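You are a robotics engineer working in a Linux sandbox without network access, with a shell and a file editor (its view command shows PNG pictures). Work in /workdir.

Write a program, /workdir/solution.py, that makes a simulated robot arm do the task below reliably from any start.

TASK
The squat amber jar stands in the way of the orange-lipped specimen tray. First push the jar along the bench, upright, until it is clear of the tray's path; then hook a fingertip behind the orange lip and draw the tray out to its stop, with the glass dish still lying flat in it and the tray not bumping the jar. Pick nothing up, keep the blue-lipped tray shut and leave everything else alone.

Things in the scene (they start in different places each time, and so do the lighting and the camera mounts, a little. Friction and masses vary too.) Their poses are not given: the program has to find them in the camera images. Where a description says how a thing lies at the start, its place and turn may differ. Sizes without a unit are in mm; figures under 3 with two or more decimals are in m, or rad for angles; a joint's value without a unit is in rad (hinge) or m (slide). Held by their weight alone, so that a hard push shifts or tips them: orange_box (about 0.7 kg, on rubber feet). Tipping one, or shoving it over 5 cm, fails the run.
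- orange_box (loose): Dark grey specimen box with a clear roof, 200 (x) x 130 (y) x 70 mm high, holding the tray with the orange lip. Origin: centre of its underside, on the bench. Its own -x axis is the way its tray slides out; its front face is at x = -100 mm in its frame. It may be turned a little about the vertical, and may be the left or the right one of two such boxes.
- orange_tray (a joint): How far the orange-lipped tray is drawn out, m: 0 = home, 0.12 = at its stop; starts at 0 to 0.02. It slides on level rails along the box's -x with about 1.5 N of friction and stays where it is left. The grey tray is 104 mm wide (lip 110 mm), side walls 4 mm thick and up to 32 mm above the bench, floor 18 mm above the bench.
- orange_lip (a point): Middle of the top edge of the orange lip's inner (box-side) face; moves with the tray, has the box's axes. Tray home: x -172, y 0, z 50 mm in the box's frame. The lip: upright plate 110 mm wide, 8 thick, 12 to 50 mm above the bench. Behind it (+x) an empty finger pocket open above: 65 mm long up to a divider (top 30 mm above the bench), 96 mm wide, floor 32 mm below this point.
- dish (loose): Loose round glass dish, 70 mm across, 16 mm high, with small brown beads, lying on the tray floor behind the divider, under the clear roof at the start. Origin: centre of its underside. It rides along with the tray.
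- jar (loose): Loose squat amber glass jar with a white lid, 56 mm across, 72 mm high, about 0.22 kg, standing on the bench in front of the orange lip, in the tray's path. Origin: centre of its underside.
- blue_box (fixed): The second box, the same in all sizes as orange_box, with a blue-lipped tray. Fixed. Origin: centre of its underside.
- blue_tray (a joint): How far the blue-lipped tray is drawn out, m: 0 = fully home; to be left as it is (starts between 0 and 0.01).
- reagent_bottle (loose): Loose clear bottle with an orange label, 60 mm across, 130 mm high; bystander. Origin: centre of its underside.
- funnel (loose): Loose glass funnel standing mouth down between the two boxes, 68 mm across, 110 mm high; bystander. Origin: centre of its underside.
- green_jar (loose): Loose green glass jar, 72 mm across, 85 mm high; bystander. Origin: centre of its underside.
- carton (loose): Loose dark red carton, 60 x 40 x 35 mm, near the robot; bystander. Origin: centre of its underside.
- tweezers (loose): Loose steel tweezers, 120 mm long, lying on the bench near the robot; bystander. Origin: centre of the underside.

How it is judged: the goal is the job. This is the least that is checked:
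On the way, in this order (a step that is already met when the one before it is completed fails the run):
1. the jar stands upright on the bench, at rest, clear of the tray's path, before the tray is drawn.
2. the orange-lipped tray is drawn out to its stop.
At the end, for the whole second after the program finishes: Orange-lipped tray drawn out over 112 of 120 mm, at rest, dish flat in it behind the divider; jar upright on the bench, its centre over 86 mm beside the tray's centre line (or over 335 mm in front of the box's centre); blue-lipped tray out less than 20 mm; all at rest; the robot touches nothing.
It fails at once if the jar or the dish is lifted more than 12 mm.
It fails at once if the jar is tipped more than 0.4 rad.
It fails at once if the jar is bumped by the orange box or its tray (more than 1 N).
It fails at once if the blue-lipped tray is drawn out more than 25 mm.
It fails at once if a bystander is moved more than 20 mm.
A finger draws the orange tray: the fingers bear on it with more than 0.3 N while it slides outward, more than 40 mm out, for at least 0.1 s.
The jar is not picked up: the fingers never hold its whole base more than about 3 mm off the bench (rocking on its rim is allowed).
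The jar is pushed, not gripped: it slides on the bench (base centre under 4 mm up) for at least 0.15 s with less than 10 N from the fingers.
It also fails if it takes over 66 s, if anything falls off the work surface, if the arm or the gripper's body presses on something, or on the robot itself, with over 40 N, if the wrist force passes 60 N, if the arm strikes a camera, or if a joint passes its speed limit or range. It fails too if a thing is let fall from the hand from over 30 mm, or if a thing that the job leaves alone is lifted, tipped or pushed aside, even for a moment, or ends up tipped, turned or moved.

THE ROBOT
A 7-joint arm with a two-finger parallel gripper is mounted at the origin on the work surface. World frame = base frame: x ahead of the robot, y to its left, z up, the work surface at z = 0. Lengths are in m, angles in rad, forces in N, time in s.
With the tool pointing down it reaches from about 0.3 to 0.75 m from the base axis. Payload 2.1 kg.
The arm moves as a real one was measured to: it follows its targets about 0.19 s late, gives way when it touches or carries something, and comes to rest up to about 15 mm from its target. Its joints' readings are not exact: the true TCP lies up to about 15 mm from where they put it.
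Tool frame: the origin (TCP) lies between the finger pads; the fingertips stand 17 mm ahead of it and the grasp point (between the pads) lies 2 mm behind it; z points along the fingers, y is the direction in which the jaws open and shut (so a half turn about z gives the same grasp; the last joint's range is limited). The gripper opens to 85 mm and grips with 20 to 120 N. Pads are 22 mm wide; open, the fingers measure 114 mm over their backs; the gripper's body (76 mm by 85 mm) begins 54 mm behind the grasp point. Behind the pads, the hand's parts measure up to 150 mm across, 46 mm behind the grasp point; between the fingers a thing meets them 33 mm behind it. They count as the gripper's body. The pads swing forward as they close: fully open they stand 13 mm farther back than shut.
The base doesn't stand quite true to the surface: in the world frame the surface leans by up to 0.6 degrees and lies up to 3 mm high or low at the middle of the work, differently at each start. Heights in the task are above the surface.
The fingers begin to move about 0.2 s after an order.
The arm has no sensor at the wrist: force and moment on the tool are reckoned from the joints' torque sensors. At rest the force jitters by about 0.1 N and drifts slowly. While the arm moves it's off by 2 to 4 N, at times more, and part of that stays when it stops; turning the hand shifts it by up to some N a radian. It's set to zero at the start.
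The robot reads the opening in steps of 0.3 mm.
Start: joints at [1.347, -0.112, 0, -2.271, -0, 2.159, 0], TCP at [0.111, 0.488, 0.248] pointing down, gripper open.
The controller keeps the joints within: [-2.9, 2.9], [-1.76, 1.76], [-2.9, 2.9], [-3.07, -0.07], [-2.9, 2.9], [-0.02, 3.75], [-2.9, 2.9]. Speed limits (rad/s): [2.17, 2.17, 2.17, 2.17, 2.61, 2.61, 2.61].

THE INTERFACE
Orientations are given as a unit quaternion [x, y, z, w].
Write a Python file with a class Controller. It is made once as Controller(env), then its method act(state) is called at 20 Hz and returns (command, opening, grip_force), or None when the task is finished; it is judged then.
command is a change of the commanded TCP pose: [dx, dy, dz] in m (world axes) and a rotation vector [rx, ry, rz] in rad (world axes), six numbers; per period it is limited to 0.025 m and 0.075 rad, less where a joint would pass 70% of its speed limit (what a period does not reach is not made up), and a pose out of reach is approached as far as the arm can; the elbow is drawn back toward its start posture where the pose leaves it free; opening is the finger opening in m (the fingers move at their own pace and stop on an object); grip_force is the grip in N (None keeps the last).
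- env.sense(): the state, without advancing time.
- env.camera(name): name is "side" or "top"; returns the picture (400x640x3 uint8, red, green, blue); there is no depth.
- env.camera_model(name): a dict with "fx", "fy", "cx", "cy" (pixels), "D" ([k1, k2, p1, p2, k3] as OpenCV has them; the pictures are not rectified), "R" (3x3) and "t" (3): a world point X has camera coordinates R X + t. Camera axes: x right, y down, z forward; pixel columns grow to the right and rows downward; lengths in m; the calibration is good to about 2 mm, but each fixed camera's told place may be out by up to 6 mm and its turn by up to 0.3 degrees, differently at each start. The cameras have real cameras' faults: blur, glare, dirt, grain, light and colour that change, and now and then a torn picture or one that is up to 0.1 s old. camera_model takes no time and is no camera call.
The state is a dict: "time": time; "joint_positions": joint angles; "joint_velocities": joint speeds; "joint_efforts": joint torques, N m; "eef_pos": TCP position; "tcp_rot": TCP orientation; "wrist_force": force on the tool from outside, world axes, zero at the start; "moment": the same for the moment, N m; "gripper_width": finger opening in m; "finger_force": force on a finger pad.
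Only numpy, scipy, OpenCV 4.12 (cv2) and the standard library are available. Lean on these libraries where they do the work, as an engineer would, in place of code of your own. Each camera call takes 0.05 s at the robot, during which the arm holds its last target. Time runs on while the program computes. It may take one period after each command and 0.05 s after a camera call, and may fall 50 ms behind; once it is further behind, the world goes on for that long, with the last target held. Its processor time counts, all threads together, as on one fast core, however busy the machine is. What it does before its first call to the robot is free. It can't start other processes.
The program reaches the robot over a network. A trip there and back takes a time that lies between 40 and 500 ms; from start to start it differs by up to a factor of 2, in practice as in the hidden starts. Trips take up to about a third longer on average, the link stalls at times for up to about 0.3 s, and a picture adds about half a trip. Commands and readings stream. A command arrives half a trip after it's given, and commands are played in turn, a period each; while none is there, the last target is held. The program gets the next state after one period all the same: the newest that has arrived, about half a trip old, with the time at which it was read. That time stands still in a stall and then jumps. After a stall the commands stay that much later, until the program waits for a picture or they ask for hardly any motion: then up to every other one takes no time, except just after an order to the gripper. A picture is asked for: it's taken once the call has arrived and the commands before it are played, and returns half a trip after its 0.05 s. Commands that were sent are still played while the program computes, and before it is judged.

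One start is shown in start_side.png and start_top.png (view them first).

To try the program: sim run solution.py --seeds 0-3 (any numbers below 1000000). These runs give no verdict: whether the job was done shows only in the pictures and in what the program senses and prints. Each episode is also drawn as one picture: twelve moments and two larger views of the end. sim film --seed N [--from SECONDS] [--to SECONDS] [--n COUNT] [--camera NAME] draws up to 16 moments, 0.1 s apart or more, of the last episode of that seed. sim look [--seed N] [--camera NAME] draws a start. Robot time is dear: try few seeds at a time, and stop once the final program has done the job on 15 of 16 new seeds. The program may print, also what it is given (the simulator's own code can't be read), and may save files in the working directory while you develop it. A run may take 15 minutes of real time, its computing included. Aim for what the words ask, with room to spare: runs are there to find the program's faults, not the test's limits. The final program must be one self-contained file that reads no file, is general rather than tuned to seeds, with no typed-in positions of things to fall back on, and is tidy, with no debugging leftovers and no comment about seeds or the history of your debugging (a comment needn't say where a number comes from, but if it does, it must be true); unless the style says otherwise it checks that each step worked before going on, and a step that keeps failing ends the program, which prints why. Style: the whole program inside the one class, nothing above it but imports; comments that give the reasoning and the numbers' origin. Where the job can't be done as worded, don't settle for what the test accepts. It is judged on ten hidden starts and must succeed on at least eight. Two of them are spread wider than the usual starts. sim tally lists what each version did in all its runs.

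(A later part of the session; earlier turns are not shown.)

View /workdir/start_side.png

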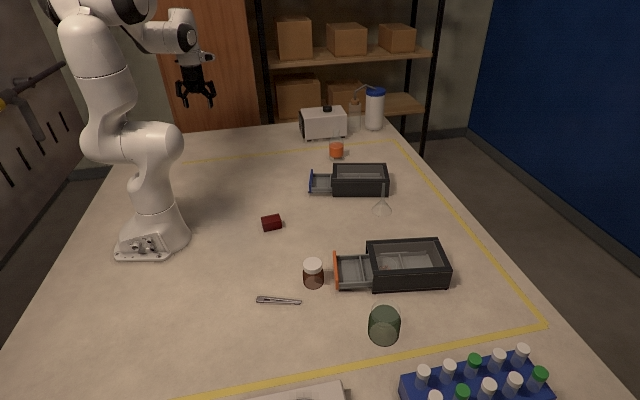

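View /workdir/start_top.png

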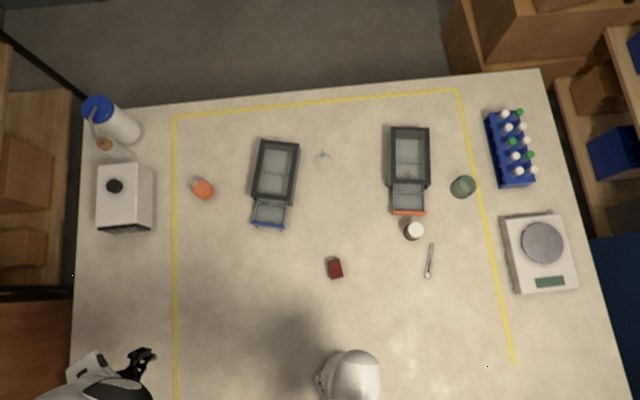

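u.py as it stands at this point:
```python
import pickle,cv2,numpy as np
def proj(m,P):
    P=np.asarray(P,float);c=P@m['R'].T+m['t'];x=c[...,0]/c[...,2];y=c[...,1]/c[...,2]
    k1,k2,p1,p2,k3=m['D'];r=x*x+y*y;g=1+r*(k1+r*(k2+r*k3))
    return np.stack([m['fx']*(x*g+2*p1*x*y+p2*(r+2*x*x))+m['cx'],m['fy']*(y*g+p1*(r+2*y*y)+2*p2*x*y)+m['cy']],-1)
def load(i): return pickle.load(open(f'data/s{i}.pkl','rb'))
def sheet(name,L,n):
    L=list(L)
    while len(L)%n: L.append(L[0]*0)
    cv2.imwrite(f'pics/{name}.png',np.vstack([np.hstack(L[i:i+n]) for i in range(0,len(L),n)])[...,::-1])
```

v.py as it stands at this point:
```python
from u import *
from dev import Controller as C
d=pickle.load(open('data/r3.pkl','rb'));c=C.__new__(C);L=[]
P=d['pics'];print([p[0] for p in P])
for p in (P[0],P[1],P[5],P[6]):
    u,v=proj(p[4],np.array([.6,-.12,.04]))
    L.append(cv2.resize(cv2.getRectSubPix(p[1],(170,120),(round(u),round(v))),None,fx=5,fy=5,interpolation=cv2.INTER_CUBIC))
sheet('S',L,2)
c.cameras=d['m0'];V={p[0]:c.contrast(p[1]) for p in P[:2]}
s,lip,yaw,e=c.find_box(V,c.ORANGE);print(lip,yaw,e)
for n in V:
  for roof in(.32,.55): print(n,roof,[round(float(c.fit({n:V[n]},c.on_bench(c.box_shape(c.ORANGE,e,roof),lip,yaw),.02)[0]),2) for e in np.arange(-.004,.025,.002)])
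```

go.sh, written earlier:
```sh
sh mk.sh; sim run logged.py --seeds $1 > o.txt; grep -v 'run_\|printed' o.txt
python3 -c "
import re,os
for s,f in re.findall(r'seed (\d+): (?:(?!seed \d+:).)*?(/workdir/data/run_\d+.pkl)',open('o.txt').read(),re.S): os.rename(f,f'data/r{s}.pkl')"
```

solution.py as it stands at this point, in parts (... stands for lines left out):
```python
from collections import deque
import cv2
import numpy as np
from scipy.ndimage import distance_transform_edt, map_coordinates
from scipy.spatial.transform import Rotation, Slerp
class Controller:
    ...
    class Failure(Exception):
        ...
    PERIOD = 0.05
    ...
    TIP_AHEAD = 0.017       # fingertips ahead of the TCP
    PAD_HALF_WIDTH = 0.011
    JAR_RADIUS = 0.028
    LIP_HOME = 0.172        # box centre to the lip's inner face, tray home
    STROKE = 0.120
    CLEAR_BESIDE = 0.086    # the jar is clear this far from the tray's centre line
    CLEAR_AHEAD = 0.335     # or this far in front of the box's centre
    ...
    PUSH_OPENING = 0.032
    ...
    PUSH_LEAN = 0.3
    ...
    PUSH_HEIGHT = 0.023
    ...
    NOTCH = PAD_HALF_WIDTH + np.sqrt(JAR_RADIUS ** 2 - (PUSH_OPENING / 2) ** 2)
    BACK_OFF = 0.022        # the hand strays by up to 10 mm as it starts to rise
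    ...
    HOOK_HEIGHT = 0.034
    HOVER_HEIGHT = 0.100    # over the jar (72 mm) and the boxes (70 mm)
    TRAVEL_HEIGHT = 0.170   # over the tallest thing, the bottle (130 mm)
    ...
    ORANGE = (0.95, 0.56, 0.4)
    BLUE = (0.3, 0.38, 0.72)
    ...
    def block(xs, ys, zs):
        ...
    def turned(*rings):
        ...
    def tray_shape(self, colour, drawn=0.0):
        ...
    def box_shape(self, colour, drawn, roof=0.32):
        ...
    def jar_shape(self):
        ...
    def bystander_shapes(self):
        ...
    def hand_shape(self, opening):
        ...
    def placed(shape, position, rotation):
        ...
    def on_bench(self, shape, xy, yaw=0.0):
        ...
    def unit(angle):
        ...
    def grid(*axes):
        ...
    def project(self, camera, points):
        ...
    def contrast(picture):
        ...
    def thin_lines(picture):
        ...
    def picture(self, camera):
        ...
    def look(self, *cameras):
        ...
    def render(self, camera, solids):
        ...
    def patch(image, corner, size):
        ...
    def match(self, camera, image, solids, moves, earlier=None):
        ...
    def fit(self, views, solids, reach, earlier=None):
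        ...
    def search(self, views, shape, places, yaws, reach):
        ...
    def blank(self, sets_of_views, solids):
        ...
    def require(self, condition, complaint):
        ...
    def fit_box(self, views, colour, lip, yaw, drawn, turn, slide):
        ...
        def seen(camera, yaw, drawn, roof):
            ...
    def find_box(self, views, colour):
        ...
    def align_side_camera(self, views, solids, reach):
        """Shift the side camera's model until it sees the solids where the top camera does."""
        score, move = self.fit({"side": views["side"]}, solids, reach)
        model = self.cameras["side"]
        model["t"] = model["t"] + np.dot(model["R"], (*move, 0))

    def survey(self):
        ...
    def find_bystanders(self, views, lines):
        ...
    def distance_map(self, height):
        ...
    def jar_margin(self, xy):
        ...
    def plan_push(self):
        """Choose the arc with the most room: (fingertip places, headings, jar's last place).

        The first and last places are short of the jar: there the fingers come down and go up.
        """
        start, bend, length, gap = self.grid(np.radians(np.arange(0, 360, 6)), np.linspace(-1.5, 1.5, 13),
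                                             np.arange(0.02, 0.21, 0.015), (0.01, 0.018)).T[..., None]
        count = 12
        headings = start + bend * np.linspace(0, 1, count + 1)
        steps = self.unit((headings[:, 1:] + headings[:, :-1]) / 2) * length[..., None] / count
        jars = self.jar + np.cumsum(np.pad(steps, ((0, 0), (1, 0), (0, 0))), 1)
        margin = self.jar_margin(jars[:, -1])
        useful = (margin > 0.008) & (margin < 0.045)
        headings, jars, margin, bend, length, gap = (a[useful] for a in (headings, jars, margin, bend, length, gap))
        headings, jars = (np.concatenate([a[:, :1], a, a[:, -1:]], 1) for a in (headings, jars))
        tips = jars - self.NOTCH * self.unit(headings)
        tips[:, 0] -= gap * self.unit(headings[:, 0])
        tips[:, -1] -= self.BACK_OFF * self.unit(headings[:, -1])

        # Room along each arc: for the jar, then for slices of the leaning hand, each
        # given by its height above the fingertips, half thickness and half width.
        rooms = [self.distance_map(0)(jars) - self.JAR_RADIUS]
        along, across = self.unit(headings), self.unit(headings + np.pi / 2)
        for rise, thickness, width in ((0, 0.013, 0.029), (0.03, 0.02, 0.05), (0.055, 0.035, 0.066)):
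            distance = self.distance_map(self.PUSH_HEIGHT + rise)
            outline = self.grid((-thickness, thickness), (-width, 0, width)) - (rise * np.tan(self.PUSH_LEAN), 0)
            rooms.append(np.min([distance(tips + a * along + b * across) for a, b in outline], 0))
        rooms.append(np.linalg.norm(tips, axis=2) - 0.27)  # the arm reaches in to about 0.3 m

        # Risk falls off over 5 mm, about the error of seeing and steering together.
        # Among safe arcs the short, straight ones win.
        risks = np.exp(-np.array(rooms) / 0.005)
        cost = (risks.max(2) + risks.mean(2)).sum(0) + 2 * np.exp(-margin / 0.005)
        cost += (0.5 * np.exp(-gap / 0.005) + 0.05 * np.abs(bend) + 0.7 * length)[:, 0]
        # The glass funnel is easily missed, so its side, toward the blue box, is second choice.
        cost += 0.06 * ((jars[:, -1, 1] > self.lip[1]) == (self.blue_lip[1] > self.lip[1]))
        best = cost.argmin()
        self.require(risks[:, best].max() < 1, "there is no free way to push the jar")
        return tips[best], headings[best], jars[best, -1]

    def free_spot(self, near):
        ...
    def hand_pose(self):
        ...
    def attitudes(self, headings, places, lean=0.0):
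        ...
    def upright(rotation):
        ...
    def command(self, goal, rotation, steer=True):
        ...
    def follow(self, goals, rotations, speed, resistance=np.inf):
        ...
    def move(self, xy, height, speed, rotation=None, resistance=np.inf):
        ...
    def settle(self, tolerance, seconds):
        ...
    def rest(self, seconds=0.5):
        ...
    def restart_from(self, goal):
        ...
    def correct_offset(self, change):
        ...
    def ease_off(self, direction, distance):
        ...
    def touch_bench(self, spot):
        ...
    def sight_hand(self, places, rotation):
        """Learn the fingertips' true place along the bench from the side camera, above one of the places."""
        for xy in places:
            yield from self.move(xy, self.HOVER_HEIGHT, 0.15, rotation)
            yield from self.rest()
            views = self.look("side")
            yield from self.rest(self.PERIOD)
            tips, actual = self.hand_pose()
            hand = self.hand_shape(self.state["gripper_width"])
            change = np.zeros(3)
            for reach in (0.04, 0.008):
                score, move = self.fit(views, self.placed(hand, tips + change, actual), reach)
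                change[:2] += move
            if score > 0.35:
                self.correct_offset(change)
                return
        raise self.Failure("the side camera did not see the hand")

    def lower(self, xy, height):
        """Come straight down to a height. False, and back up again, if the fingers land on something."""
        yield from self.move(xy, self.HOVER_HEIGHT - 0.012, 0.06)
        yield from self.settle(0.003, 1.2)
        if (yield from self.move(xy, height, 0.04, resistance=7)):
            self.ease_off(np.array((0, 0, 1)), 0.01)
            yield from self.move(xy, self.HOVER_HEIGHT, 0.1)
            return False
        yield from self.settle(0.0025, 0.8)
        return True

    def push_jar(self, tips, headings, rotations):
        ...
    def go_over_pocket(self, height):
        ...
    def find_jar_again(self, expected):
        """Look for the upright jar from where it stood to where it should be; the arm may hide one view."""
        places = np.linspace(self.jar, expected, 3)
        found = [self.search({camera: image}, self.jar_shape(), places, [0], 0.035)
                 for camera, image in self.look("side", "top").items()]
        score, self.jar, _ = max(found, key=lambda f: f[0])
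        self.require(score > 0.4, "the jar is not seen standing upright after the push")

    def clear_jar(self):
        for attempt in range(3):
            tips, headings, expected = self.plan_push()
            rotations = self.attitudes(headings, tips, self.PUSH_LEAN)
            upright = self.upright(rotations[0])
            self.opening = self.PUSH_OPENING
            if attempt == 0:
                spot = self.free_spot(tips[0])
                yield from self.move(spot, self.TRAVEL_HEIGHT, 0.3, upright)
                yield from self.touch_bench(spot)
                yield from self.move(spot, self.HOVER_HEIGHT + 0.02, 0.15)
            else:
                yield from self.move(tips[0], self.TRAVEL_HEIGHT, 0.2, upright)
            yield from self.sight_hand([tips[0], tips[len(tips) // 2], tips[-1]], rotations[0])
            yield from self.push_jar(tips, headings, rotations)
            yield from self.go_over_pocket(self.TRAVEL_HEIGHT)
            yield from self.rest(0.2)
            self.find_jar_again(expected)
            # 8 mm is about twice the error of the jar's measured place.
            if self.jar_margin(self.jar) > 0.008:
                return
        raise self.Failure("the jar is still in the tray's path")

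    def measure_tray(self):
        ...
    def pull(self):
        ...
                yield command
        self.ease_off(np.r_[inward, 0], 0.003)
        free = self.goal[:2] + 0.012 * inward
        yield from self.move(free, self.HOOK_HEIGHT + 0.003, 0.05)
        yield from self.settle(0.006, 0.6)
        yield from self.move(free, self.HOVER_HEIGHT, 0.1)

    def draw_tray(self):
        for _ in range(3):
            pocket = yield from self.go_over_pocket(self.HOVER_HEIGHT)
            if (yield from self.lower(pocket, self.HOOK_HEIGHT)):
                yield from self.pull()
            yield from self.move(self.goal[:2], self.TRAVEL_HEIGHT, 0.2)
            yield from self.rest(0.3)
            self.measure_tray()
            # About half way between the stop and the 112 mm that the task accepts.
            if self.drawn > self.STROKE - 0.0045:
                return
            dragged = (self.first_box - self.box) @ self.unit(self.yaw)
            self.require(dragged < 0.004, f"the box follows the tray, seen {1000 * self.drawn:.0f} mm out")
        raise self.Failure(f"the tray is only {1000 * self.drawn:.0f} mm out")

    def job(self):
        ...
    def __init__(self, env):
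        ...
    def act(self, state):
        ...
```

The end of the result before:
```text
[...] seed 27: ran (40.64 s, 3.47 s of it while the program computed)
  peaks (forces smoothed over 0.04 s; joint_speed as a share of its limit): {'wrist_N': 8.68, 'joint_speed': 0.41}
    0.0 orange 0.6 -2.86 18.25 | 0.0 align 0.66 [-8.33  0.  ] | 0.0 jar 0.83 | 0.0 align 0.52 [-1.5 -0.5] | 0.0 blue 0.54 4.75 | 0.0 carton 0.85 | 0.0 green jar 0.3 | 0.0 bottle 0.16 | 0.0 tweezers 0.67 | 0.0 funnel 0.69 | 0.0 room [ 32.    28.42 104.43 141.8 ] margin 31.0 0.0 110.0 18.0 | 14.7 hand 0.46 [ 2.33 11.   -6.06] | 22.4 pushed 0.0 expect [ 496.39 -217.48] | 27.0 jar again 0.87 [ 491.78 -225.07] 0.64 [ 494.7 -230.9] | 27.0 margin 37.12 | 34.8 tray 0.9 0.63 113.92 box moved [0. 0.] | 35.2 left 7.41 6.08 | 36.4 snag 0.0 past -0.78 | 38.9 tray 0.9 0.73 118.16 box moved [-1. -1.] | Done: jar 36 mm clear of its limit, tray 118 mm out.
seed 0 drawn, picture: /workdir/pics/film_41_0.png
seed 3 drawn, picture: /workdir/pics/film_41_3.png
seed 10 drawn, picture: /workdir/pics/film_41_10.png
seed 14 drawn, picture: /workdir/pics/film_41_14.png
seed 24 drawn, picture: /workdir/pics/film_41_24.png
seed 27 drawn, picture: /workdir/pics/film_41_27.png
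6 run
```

```bash
cd /workdir; cat > t5.py <<'E'
from u import *
from dev import Controller as C
from multiprocessing import Pool
import itertools
cv2.setNumThreads(1)
np.set_printoptions(suppress=True,precision=1,linewidth=200)
B=C.block
def body(e,w,r,g):
    c=(.172,0,0)
    return [(B((-e*1e3,72),(-52,52),(8,32)),.46),(B((-e*1e3,72),(-42,42),(23,)),.55),(B((-100,100),(-65,65),(2,70))+c,w),(B((-100,),(-56,56),(20,66))+c,.42),(B((-100,100),(-65,65),(70,))+c,r),(B((-85,85),(-50,50),(70,))+c,g),(B((-8-e*1e3,-e*1e3),(-55,55),(12,50)),C.ORANGE)]
def go(i):
    d=load(i);c=C.__new__(C);c.cameras={n:d[n+'_m'] for n in('top','side')}
    V={n:c.contrast(np.median(d[n],0)) for n in c.cameras}
    s,lip,yaw,e=c.find_box(V,c.ORANGE);u=c.unit(yaw);o=[e*1e3];info=[]
    for n in V:
        v={n:V[n]}
        o.append(c.fit_box(v,c.ORANGE,lip,yaw,e,0,.006)[2]*1e3)
        (sc,h,_),pal=max(((c.search(v,body(e,*p),[lip+e*u],[yaw],.012 if n=='top' else .035),p) for p in itertools.product((.18,.32),(.2,.32,.45,.6,.85),(.42,.55))),key=lambda f:f[0][0])
        _,l,_=c.search({n:V[n]*np.float32((0,1,1))},c.tray_shape(c.ORANGE)[-1:],[h-e*u],[yaw],.008)
        w={n:V[n].copy()};c2=C.__new__(C);c2.cameras={n:c.cameras[n]};c2.blank((w,),c.on_bench([(B((-20,35),(-60,60),(0,50)),.3)],l,yaw))
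        sc,h,_=c.search(w,body(e,*pal),[h],[yaw],.008)
        o.append((h-l)@u*1e3);info.append((round(float(sc),2),pal))
    return np.array(o)[[0,1,3,2,4]],info
with Pool(4) as P: R=P.map(go,range(28))
for i,(o,f) in enumerate(R): print(i,o,f)
A=np.array([r[0] for r in R])
for a,b in((1,2),(3,4),(4,0),(3,0)): print(a,b,(A[:,a]-A[:,b]).mean(),(A[:,a]-A[:,b]).std())
E
OMP_NUM_THREADS=1 OPENBLAS_NUM_THREADS=1 python3 t5.py
```

```text
0 [19.  16.4 19.  17.5 19. ] [(0.59, (0.32, 0.2, 0.42)), (0.72, (0.18, 0.2, 0.55))]
1 [ 1.  -4.2 -0.1 -3.9 -2.8] [(0.67, (0.32, 0.2, 0.42)), (0.58, (0.32, 0.32, 0.55))]
2 [13.  13.  13.4 11.4 12.6] [(0.65, (0.32, 0.32, 0.55)), (0.73, (0.18, 0.45, 0.42))]
3 [1.  1.  1.  0.6 0.1] [(0.61, (0.32, 0.2, 0.55)), (0.49, (0.18, 0.85, 0.55))]
4 [ 7.8  7.4 10.   7.1 10.3] [(0.67, (0.32, 0.2, 0.55)), (0.68, (0.32, 0.2, 0.55))]
5 [19.  15.6 19.8 16.4 18.1] [(0.63, (0.32, 0.2, 0.42)), (0.63, (0.32, 0.32, 0.55))]
6 [-1.2 -2.4  2.5  0.8  1.2] [(0.55, (0.32, 0.2, 0.55)), (0.76, (0.32, 0.2, 0.55))]
7 [8.5 8.9 8.9 7.3 7.9] [(0.59, (0.32, 0.2, 0.42)), (0.57, (0.18, 0.32, 0.55))]
8 [ 9.2  7.  10.   6.1  5.9] [(0.65, (0.32, 0.2, 0.42)), (0.72, (0.32, 0.32, 0.55))]
9 [7.8 7.4 7.8 6.2 5.6] [(0.64, (0.32, 0.2, 0.42)), (0.63, (0.32, 0.32, 0.55))]
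10 [18.3 15.3 17.1 17.  18.8] [(0.62, (0.32, 0.2, 0.42)), (0.7, (0.18, 0.2, 0.42))]
11 [10.8 10.  13.   9.3 12.9] [(0.63, (0.32, 0.2, 0.42)), (0.73, (0.32, 0.32, 0.55))]
12 [16.8 16.4 16.8 15.2 17.5] [(0.62, (0.32, 0.32, 0.55)), (0.65, (0.32, 0.32, 0.55))]
13 [19.8 19.  19.8 17.7 17.1] [(0.66, (0.32, 0.2, 0.42)), (0.64, (0.32, 0.45, 0.55))]
14 [15.2 16.4 15.6 14.2 10.8] [(0.26, (0.32, 0.6, 0.42)), (0.54, (0.32, 0.32, 0.55))]
15 [19.  17.9 19.  15.9 16.6] [(0.61, (0.32, 0.2, 0.42)), (0.71, (0.32, 0.32, 0.55))]
16 [16.  16.  17.1 14.8 16.7] [(0.6, (0.32, 0.2, 0.42)), (0.59, (0.32, 0.32, 0.55))]
17 [-0.5 -1.6  0.6 -2.4 -1.7] [(0.68, (0.32, 0.2, 0.42)), (0.67, (0.32, 0.32, 0.55))]
18 [1.7 1.7 1.7 1.2 3.9] [(0.68, (0.32, 0.2, 0.42)), (0.69, (0.32, 0.32, 0.55))]
19 [18.3 17.9 18.6 15.8 18.1] [(0.48, (0.32, 0.2, 0.42)), (0.63, (0.32, 0.32, 0.55))]
20 [7.  7.  7.  7.3 8. ] [(0.62, (0.32, 0.2, 0.42)), (0.69, (0.32, 0.32, 0.55))]
21 [15.3 14.5 15.3 12.6 11.4] [(0.44, (0.32, 0.32, 0.42)), (0.65, (0.18, 0.32, 0.55))]
22 [11.5 11.5 11.5  8.8 10.2] [(0.6, (0.32, 0.2, 0.42)), (0.55, (0.32, 0.45, 0.42))]
23 [10.  10.4  8.9  8.5  8.5] [(0.58, (0.32, 0.2, 0.42)), (0.71, (0.32, 0.32, 0.55))]
24 [17.5 15.3 18.3 14.5 15.2] [(0.68, (0.32, 0.32, 0.55)), (0.65, (0.32, 0.6, 0.55))]
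25 [2.5 1.4 2.9 0.2 3.4] [(0.55, (0.32, 0.2, 0.42)), (0.71, (0.32, 0.2, 0.42))]
26 [ 0.2 -2.   1.   1.6  1.4] [(0.68, (0.32, 0.2, 0.42)), (0.73, (0.32, 0.32, 0.55))]
27 [18.3 19.  18.3 16.6 17.3] [(0.51, (0.32, 0.32, 0.42)), (0.62, (0.32, 0.32, 0.55))]
1 2 -1.3794642857142858 1.6162132435803418
3 4 -0.9150305113073885 1.4840181593675452
4 0 -0.6650566352052983 1.9469361472589055
3 0 -1.580087146512687 1.3822942031102368
```

```bash
cd /workdir; cat > t6.py <<'E'
from u import *
from dev import Controller as C
cv2.setNumThreads(1)
np.set_printoptions(suppress=True,precision=1,linewidth=200)
for i in (0,3,10,14,24,27,12,16,1):
    d=pickle.load(open(f'data/r{i}.pkl','rb'));P=d['pics'];c=C.__new__(C);c.cameras={k:dict(v) for k,v in d['m0'].items()};c.note=lambda *a:0
    c.picture=lambda n:P[n=='side'][1];c.find_bystanders=lambda *a:0
    c.survey();u=c.unit(c.yaw);o=[]
    for n,p in(('top',P[0]),('side',P[1])):
        v=c.contrast(p[1])
        _,l,_=c.search({n:v*np.float32((0,1,1))},c.tray_shape(c.ORANGE)[-1:],[c.lip],[c.yaw],.008);o.append((l-c.lip)*1e3)
        _,l,_=c.search({n:v},c.jar_shape(),[c.jar],[0],.008);o.append((l-c.jar)*1e3)
    v={'side':c.contrast(P[-1][1])}
    print(i,'top lip,jar; side lip,jar',*o,'end',round(d['drawn']*1e3,1),'whole fit',c.fit_box(v,c.ORANGE,d['lip'],c.yaw,.118,0,.008)[2]*1e3)
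E
OMP_NUM_THREADS=1 python3 t6.py
```

```text
0 top lip,jar; side lip,jar [1.7 3. ] [-0.7 -0.3] [1.3 4.7] [0.3 1.7] end 121.5 whole fit 120.5
3 top lip,jar; side lip,jar [2. 2.] [-1. -1.] [2. 6.] [0.7 1.7] end 115.1 whole fit 115.49999999999999
10 top lip,jar; side lip,jar [1.  2.7] [-0.7 -1. ] [1.7 7. ] [0.3 0.3] end 119.3 whole fit 120.0
14 top lip,jar; side lip,jar [ 2.3 -1.7] [-0.7 -1.7] [2.3 1.3] [0.7 1.3] end 120.0 whole fit 118.5
24 top lip,jar; side lip,jar [2.3 1. ] [-0.7 -0.3] [2.3 3.7] [0.3 0.7] end 118.8 whole fit 119.5
27 top lip,jar; side lip,jar [ 0.3 -1. ] [-0.3 -1. ] [1.3 1.3] [0.7 1.7] end 118.2 whole fit 120.0
12 top lip,jar; side lip,jar [ 1.3 -0.3] [-0.7 -0.7] [1.7 2. ] [0.  1.7] end 121.2 whole fit 126.0
16 top lip,jar; side lip,jar [0.7 0.7] [-0.7 -1.3] [1.3 2.7] [0.3 2. ] end 121.5 whole fit 122.5
1 top lip,jar; side lip,jar [2.3 1. ] [-1.3 -1.3] [2.3 1.7] [0.7 1. ] end 118.0 whole fit 114.99999999999999
```

```bash
cd /workdir; cat > v.py <<'E'
from u import *
from dev import Controller as C
L=[]
for i in (3,27,24,12):
    d=pickle.load(open(f'data/r{i}.pkl','rb'));p=d['pics'][-1];c=C.__new__(C);c.cameras={'side':p[4]};k=6
    lip=d['box']-.292*c.unit(d['yaw']);o=c.project('side',(*lip,.03))[0].round().astype(int)-(14,45)
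    im=cv2.resize(p[1][o[1]:o[1]+70,o[0]:o[0]+155],None,fx=k,fy=k,interpolation=cv2.INTER_CUBIC);im=np.uint8(255*(im/255)**.6);L.append(im.copy())
    for q,_ in c.on_bench(c.box_shape(c.ORANGE,.12)[2:],lip,d['yaw']): cv2.polylines(im,[cv2.convexHull(np.int32((c.project('side',q)-o+.5)*k))],True,(0,255,0))
    L.append(im)
sheet('S',L,2)
E
python3 v.py
```

View /workdir/pics/S.png

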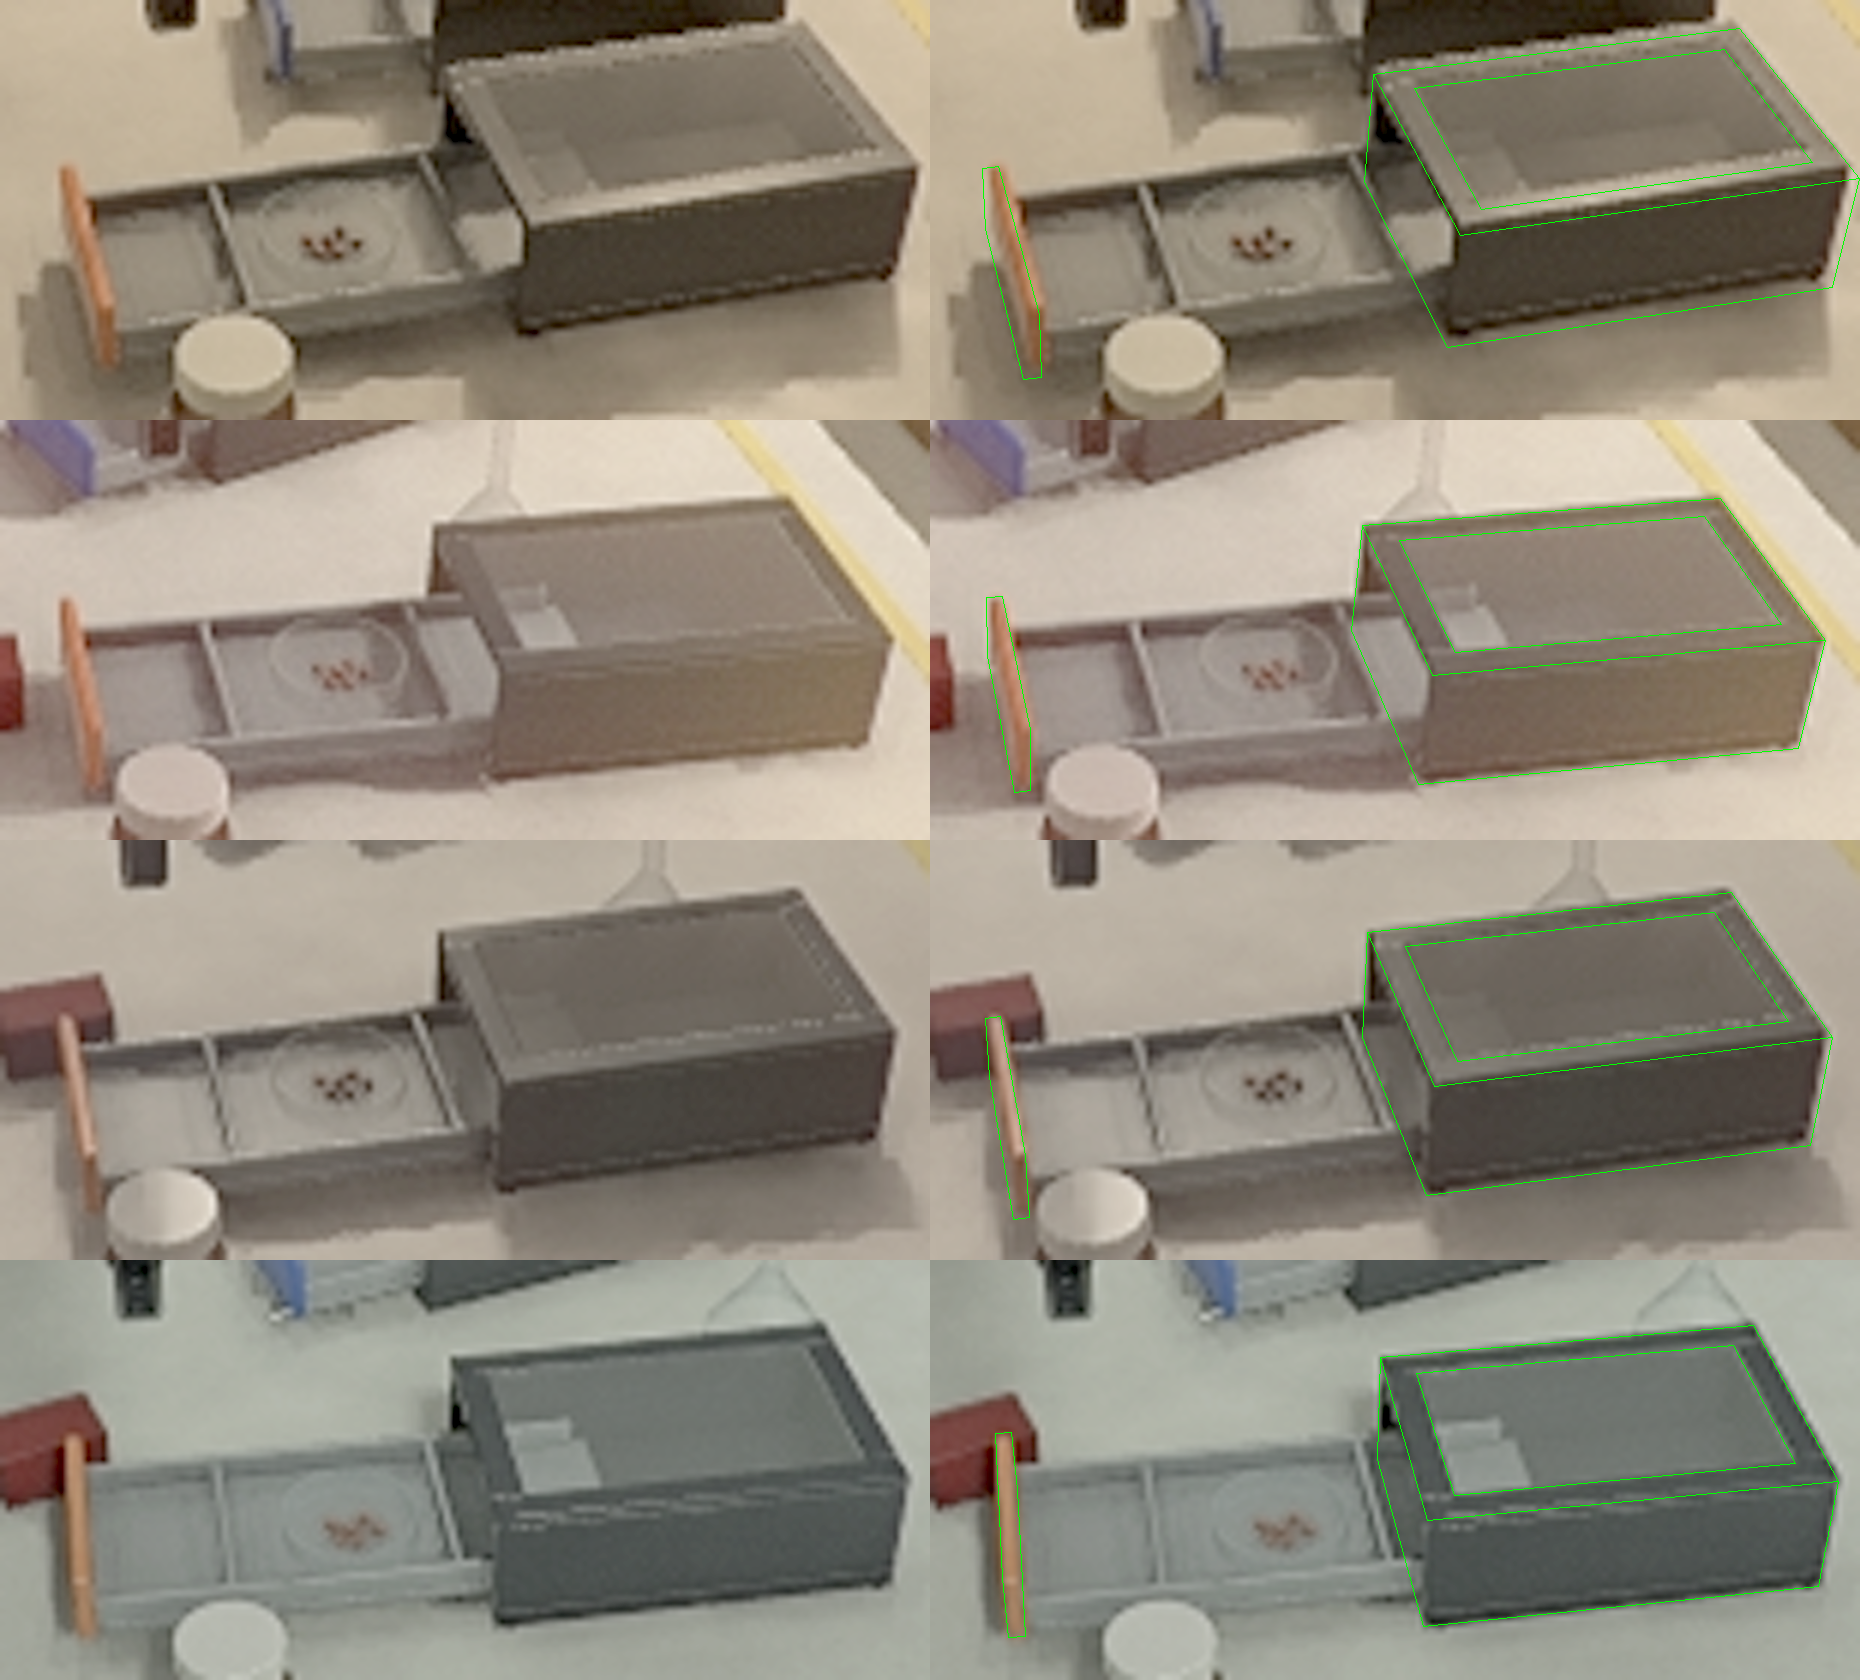

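```bash
cd /workdir; python3 - <<'E'
s=open('dev.py').read()
def cut(a,b,new):
    global s
    i=s.index(a);j=s.index(b,i);s=s[:i]+new+s[j:]
def rep(a,b):
    global s
    assert a in s,a
    s=s.replace(a,b)
rep('''        model["t"] = model["t"] + np.dot(model["R"], (*move, 0))
''','''        sight = np.dot(model["R"], np.vstack([points for points, _ in solids]).mean(0)) + model["t"]
        moved = sight + np.dot(model["R"], (*move, 0))
        # The shift is across the view only, which leaves the picture's scale as it is.
        model["t"] = model["t"] + moved * sight[2] / moved[2] - sight
''')
rep('''            change = np.zeros(3)
''','''            # The hand matches its drawing about 5 mm higher than the touch implies,
            # as measured from where pushed jars come to rest.
            tips[2] += 0.005
            change = np.zeros(3)
''')
rep("useful = (margin > 0.008) & (margin < 0.045)","useful = (margin > 0.012) & (margin < 0.05)")
rep("2 * np.exp(-margin / 0.005)","np.exp((0.008 - margin) / 0.005)")
rep('''    def clear_jar(self):
        for attempt in range(3):''','''    def clear_jar(self):
        """Push the jar until the cameras see it upright and clear. There is time for two pushes."""
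        for attempt in range(2):''')
rep('''            # 8 mm is about twice the error of the jar's measured place.
            if self.jar_margin(self.jar) > 0.008:''','''            # The two cameras agree on the jar's place to within about 5 mm.
            if self.jar_margin(self.jar) > 0.007:''')
rep('''    def draw_tray(self):
        for _ in range(3):''','''    def draw_tray(self):
        """Draw the tray until the side camera sees it at its stop. There is time for two pulls."""
        for _ in range(2):''')
cut("            # About half way between the stop and","        raise self.Failure(f\"the tray is only",'''            # The reading is good to a few mm. A box that has begun to follow also shows
            # that the stop is reached, and another pull would only drag it further.
            followed = (self.first_box - self.box) @ self.unit(self.yaw) > 0.0025
            if self.drawn > self.STROKE - (0.008 if followed else 0.004):
                return
            if followed:
                break
''')
rep('''        yield from self.settle(0.003, 1.2)
''','''        yield from self.settle(0.003, 2.5)
        self.require(np.linalg.norm(self.hand_pose()[0] - self.goal) < 0.009, "the arm does not reach its goal")
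''')
open('dev.py','w').write(s)
E
sh go.sh 3,10,15,100-104
```

```text
seed 3: ran (42.52 s, 3.74 s of it while the program computed)
  peaks (forces smoothed over 0.04 s; joint_speed as a share of its limit): {'wrist_N': 7.77, 'joint_speed': 0.43}
    0.0 orange 0.57 1.72 1.75 | 0.0 align 0.36 [ -6.67 -15.  ] | 0.0 jar 0.59 | 0.0 align 0.54 [3. 8.] | 0.0 blue 0.51 2.5 | 0.0 carton 0.83 | 0.0 green jar 0.69 | 0.0 bottle 0.21 | 0.0 tweezers 0.7 | 0.0 funnel 0.25 | 0.0 room [ 30.04  37.    96.   185.97] margin 41.47 0.0 155.0 18.0 | 15.5 hand 0.59 [-4.   4.  -1.4] | 23.3 pushed 0.0 expect [ 460.23 -257.35] | 27.9 jar again 0.78 [ 458.92 -257.37] 0.72 [ 457.46 -261.74] | 27.9 margin 38.52 | 35.8 tray 0.92 0.55 101.56 box moved [0. 0.] | 36.2 left 16.87 18.44 | 38.3 snag 0.0 past -0.68 | 40.8 tray 0.9 0.72 115.86 box moved [-5. -1.] | Done: jar 38 mm clear of its limit, tray 116 mm out.
seed 10: ran (41.23 s, 3.82 s of it while the program computed)
  peaks (forces smoothed over 0.04 s; joint_speed as a share of its limit): {'wrist_N': 9.29, 'joint_speed': 0.4}
    0.0 orange 0.66 -6.02 18.25 | 0.0 align 0.73 [-1.67 10.  ] | 0.0 jar 0.77 | 0.0 align 0.56 [-0.5  3.5] | 0.0 blue 0.55 5.5 | 0.0 carton 0.86 | 0.0 green jar 0.23 | 0.0 bottle 0.68 | 0.0 tweezers 0.27 | 0.0 funnel 0.44 | 0.0 room [19.87 18.83 31.59 14.49] margin 44.19 0.0 155.0 18.0 | 14.2 hand 0.66 [-4.67  6.   -7.06] | 22.9 pushed 0.0 expect [489.7  -38.91] | 27.2 jar again 0.9 [486.54 -42.55] 0.89 [483.63 -42.55] | 27.2 margin 44.5 | 34.6 tray 0.92 0.73 102.92 box moved [-1.  0.] | 35.0 left 14.97 17.08 | 37.0 snag 0.0 past -0.8 | 39.5 tray 0.92 0.76 117.5 box moved [-5.  0.] | Done: jar 44 mm clear of its limit, tray 117 mm out.
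seed 15: ran (39.69 s, 3.52 s of it while the program computed)
  peaks (forces smoothed over 0.04 s; joint_speed as a share of its limit): {'wrist_N': 7.57, 'joint_speed': 0.32}
    0.0 orange 0.69 -8.02 19.0 | 0.0 align 0.75 [ -3.33 -10.  ] | 0.0 jar 0.8 | 0.0 align 0.52 [-1. -5.] | 0.0 blue 0.52 7.0 | 0.0 carton 0.35 | 0.0 green jar 0.24 | 0.0 bottle 0.66 | 0.0 tweezers 0.44 | 0.0 funnel 0.44 | 0.0 room [36.78 27.   50.03 34.  ] margin 43.02 0.0 110.0 18.0 | 14.7 hand 0.6 [-4.67 14.67 -3.62] | 21.1 pushed 0.0 expect [471.48 456.56] | 25.9 jar again 0.82 [469.63 453.35] 0.34 [463.8  443.14] | 25.9 margin 37.04 | 33.7 tray 0.94 0.65 109.99 box moved [0. 0.] | 34.2 left 13.86 10.01 | 35.3 snag 0.0 past -0.7 | 37.9 tray 0.94 0.75 119.46 box moved [0. 0.] | Done: jar 37 mm clear of its limit, tray 119 mm out.
seed 100: ran (41.33 s, 3.57 s of it while the program computed)
  peaks (forces smoothed over 0.04 s; joint_speed as a share of its limit): {'wrist_N': 5.2, 'joint_speed': 0.42}
    0.0 orange 0.64 -7.16 -0.5 | 0.0 align 0.71 [-5.   -8.33] | 0.0 jar 0.79 | 0.0 align 0.53 [0.  2.5] | 0.0 blue 0.56 7.75 | 0.0 carton 0.81 | 0.0 green jar 0.23 | 0.0 bottle 0.62 | 0.0 tweezers 0.32 | 0.0 funnel 0.41 | 0.0 room [ 43.67  41.7   98.18 131.48] margin 45.08 0.0 125.0 18.0 | 15.7 hand 0.46 [-4.    7.67 -3.89] | 22.5 pushed 0.0 expect [511.87 237.76] | 27.1 jar again 0.84 [507.68 227.37] 0.28 [537.61 206.05] | 27.1 margin 31.52 | 35.1 tray 0.89 0.67 104.0 box moved [-1.  0.] | 35.5 left 16.98 16.0 | 37.2 snag 0.0 past -0.62 | 39.6 tray 0.83 0.74 117.94 box moved [-5.  0.] | Done: jar 32 mm clear of its limit, tray 118 mm out.
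seed 101: ran (47.23 s, 3.82 s of it while the program computed)
  peaks (forces smoothed over 0.04 s; joint_speed as a share of its limit): {'wrist_N': 8.01, 'joint_speed': 0.38}
    0.0 orange 0.67 2.01 4.0 | 0.0 align 0.74 [-3.33 -8.33] | 0.0 jar 0.86 | 0.0 align 0.7 [-1.  -2.5] | 0.0 blue 0.56 6.25 | 0.0 carton 0.88 | 0.0 green jar 0.73 | 0.0 bottle 0.12 | 0.0 tweezers 0.57 | 0.0 funnel 0.26 | 0.0 room [ 24.    33.    94.   138.06] margin 26.9 0.0 110.0 18.0 | 17.1 hand 0.31 [ 1.   13.   -2.62] | 19.0 hand 0.39 [-1.   12.67 -2.62] | 28.1 pushed 0.0 expect [397.   -34.23] | 32.6 jar again 0.8 [395.31 -38.32] 0.26 [363.22 -56.86] | 32.6 margin 19.66 | 40.9 tray 0.9 0.75 106.15 box moved [-1.  0.] | 41.3 left 15.01 13.85 | 43.0 snag 0.0 past -0.77 | 45.5 tray 0.9 0.77 119.87 box moved [-2. -1.] | Done: jar 21 mm clear of its limit, tray 120 mm out.
seed 102: ran (42.05 s, 3.39 s of it while the program computed)
  peaks (forces smoothed over 0.04 s; joint_speed as a share of its limit): {'wrist_N': 6.5, 'joint_speed': 0.46}
    0.0 orange 0.72 -4.01 4.75 | 0.0 align 0.73 [ -8.33 -21.67] | 0.0 jar 0.84 | 0.0 align 0.6 [ 0. -3.] | 0.0 blue 0.52 0.25 | 0.0 carton 0.86 | 0.0 green jar 0.26 | 0.0 bottle 0.71 | 0.0 tweezers 0.24 | 0.0 funnel 0.2 | 0.0 room [ 32.13  31.09  95.13 200.22] margin 45.47 0.0 110.0 18.0 | 16.6 hand 0.47 [ 2.   20.67 -2.93] | 23.7 pushed 0.0 expect [425.22 227.22] | 28.4 jar again 0.93 [422.89 219.86] 0.55 [421.43 215.48] | 28.4 margin 33.62 | 36.3 tray 0.93 0.68 106.87 box moved [0. 0.] | 36.8 left 16.64 13.13 | 37.8 snag 0.0 past -0.54 | 40.3 tray 0.92 0.79 121.32 box moved [0. 0.] | Done: jar 34 mm clear of its limit, tray 121 mm out.
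seed 103: ran (44.38 s, 3.02 s of it while the program computed)
  peaks (forces smoothed over 0.04 s; joint_speed as a share of its limit): {'wrist_N': 5.37, 'joint_speed': 0.46}
    0.0 orange 0.65 6.59 7.75 | 0.0 align 0.68 [-8.33  0.  ] | 0.0 jar 0.87 | 0.0 align 0.59 [ 0.5 -2.5] | 0.0 blue 0.5 10.75 | 0.0 carton 0.84 | 0.0 green jar 0.73 | 0.0 bottle 0.12 | 0.0 tweezers 0.7 | 0.0 funnel 0.22 | 0.0 room [ 29.46  34.71  97.32 161.1 ] margin 39.7 0.0 110.0 18.0 | 16.1 hand 0.45 [-5.   23.33 -1.43] | 24.5 pushed 0.0 expect [ 475.97 -234.17] | 28.9 jar again 0.89 [ 473.79 -245.57] 0.9 [ 472.34 -242.65] | 28.9 margin 44.99 | 37.5 tray 0.89 0.53 102.57 box moved [ 0. -1.] | 38.0 left 16.8 17.43 | 40.0 snag 0.0 past -0.71 | 42.6 tray 0.88 0.66 118.69 box moved [-3. -1.] | Done: jar 44 mm clear of its limit, tray 119 mm out.
seed 104: ran (41.55 s, 3.6 s of it while the program computed)
  peaks (forces smoothed over 0.04 s; joint_speed as a share of its limit): {'wrist_N': 6.52, 'joint_speed': 0.42}
    0.0 orange 0.7 -6.59 13.75 | 0.0 align 0.78 [-1.67 -8.33] | 0.0 jar 0.82 | 0.0 align 0.7 [-1.5 -1. ] | 0.0 blue 0.54 -2.0 | 0.0 carton 0.86 | 0.0 green jar 0.23 | 0.0 bottle 0.74 | 0.0 tweezers 0.21 | 0.0 funnel 0.45 | 0.0 room [35.47 34.34 98.92 83.06] margin 37.96 0.0 125.0 18.0 | 15.8 hand 0.44 [-8.67 15.67 -4.19] | 23.2 pushed 0.0 expect [503.67 296.15] | 27.9 jar again 0.89 [499.66 290.77] 0.67 [502.58 286.39] | 27.9 margin 28.76 | 35.4 tray 0.94 0.67 104.99 box moved [0. 0.] | 35.8 left 17.2 15.01 | 37.4 snag 0.0 past -0.59 | 39.9 tray 0.91 0.72 118.61 box moved [-3.  0.] | Done: jar 29 mm clear of its limit, tray 119 mm out.
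seed 3 drawn, picture: /workdir/pics/film_49_3.png
seed 10 drawn, picture: /workdir/pics/film_49_10.png
seed 15 drawn, picture: /workdir/pics/film_49_15.png
seed 100 drawn, picture: /workdir/pics/film_49_100.png
seed 101 drawn, picture: /workdir/pics/film_49_101.png
seed 102 drawn, picture: /workdir/pics/film_49_102.png
seed 103 drawn, picture: /workdir/pics/film_49_103.png
seed 104 drawn, picture: /workdir/pics/film_49_104.png
8 run
```

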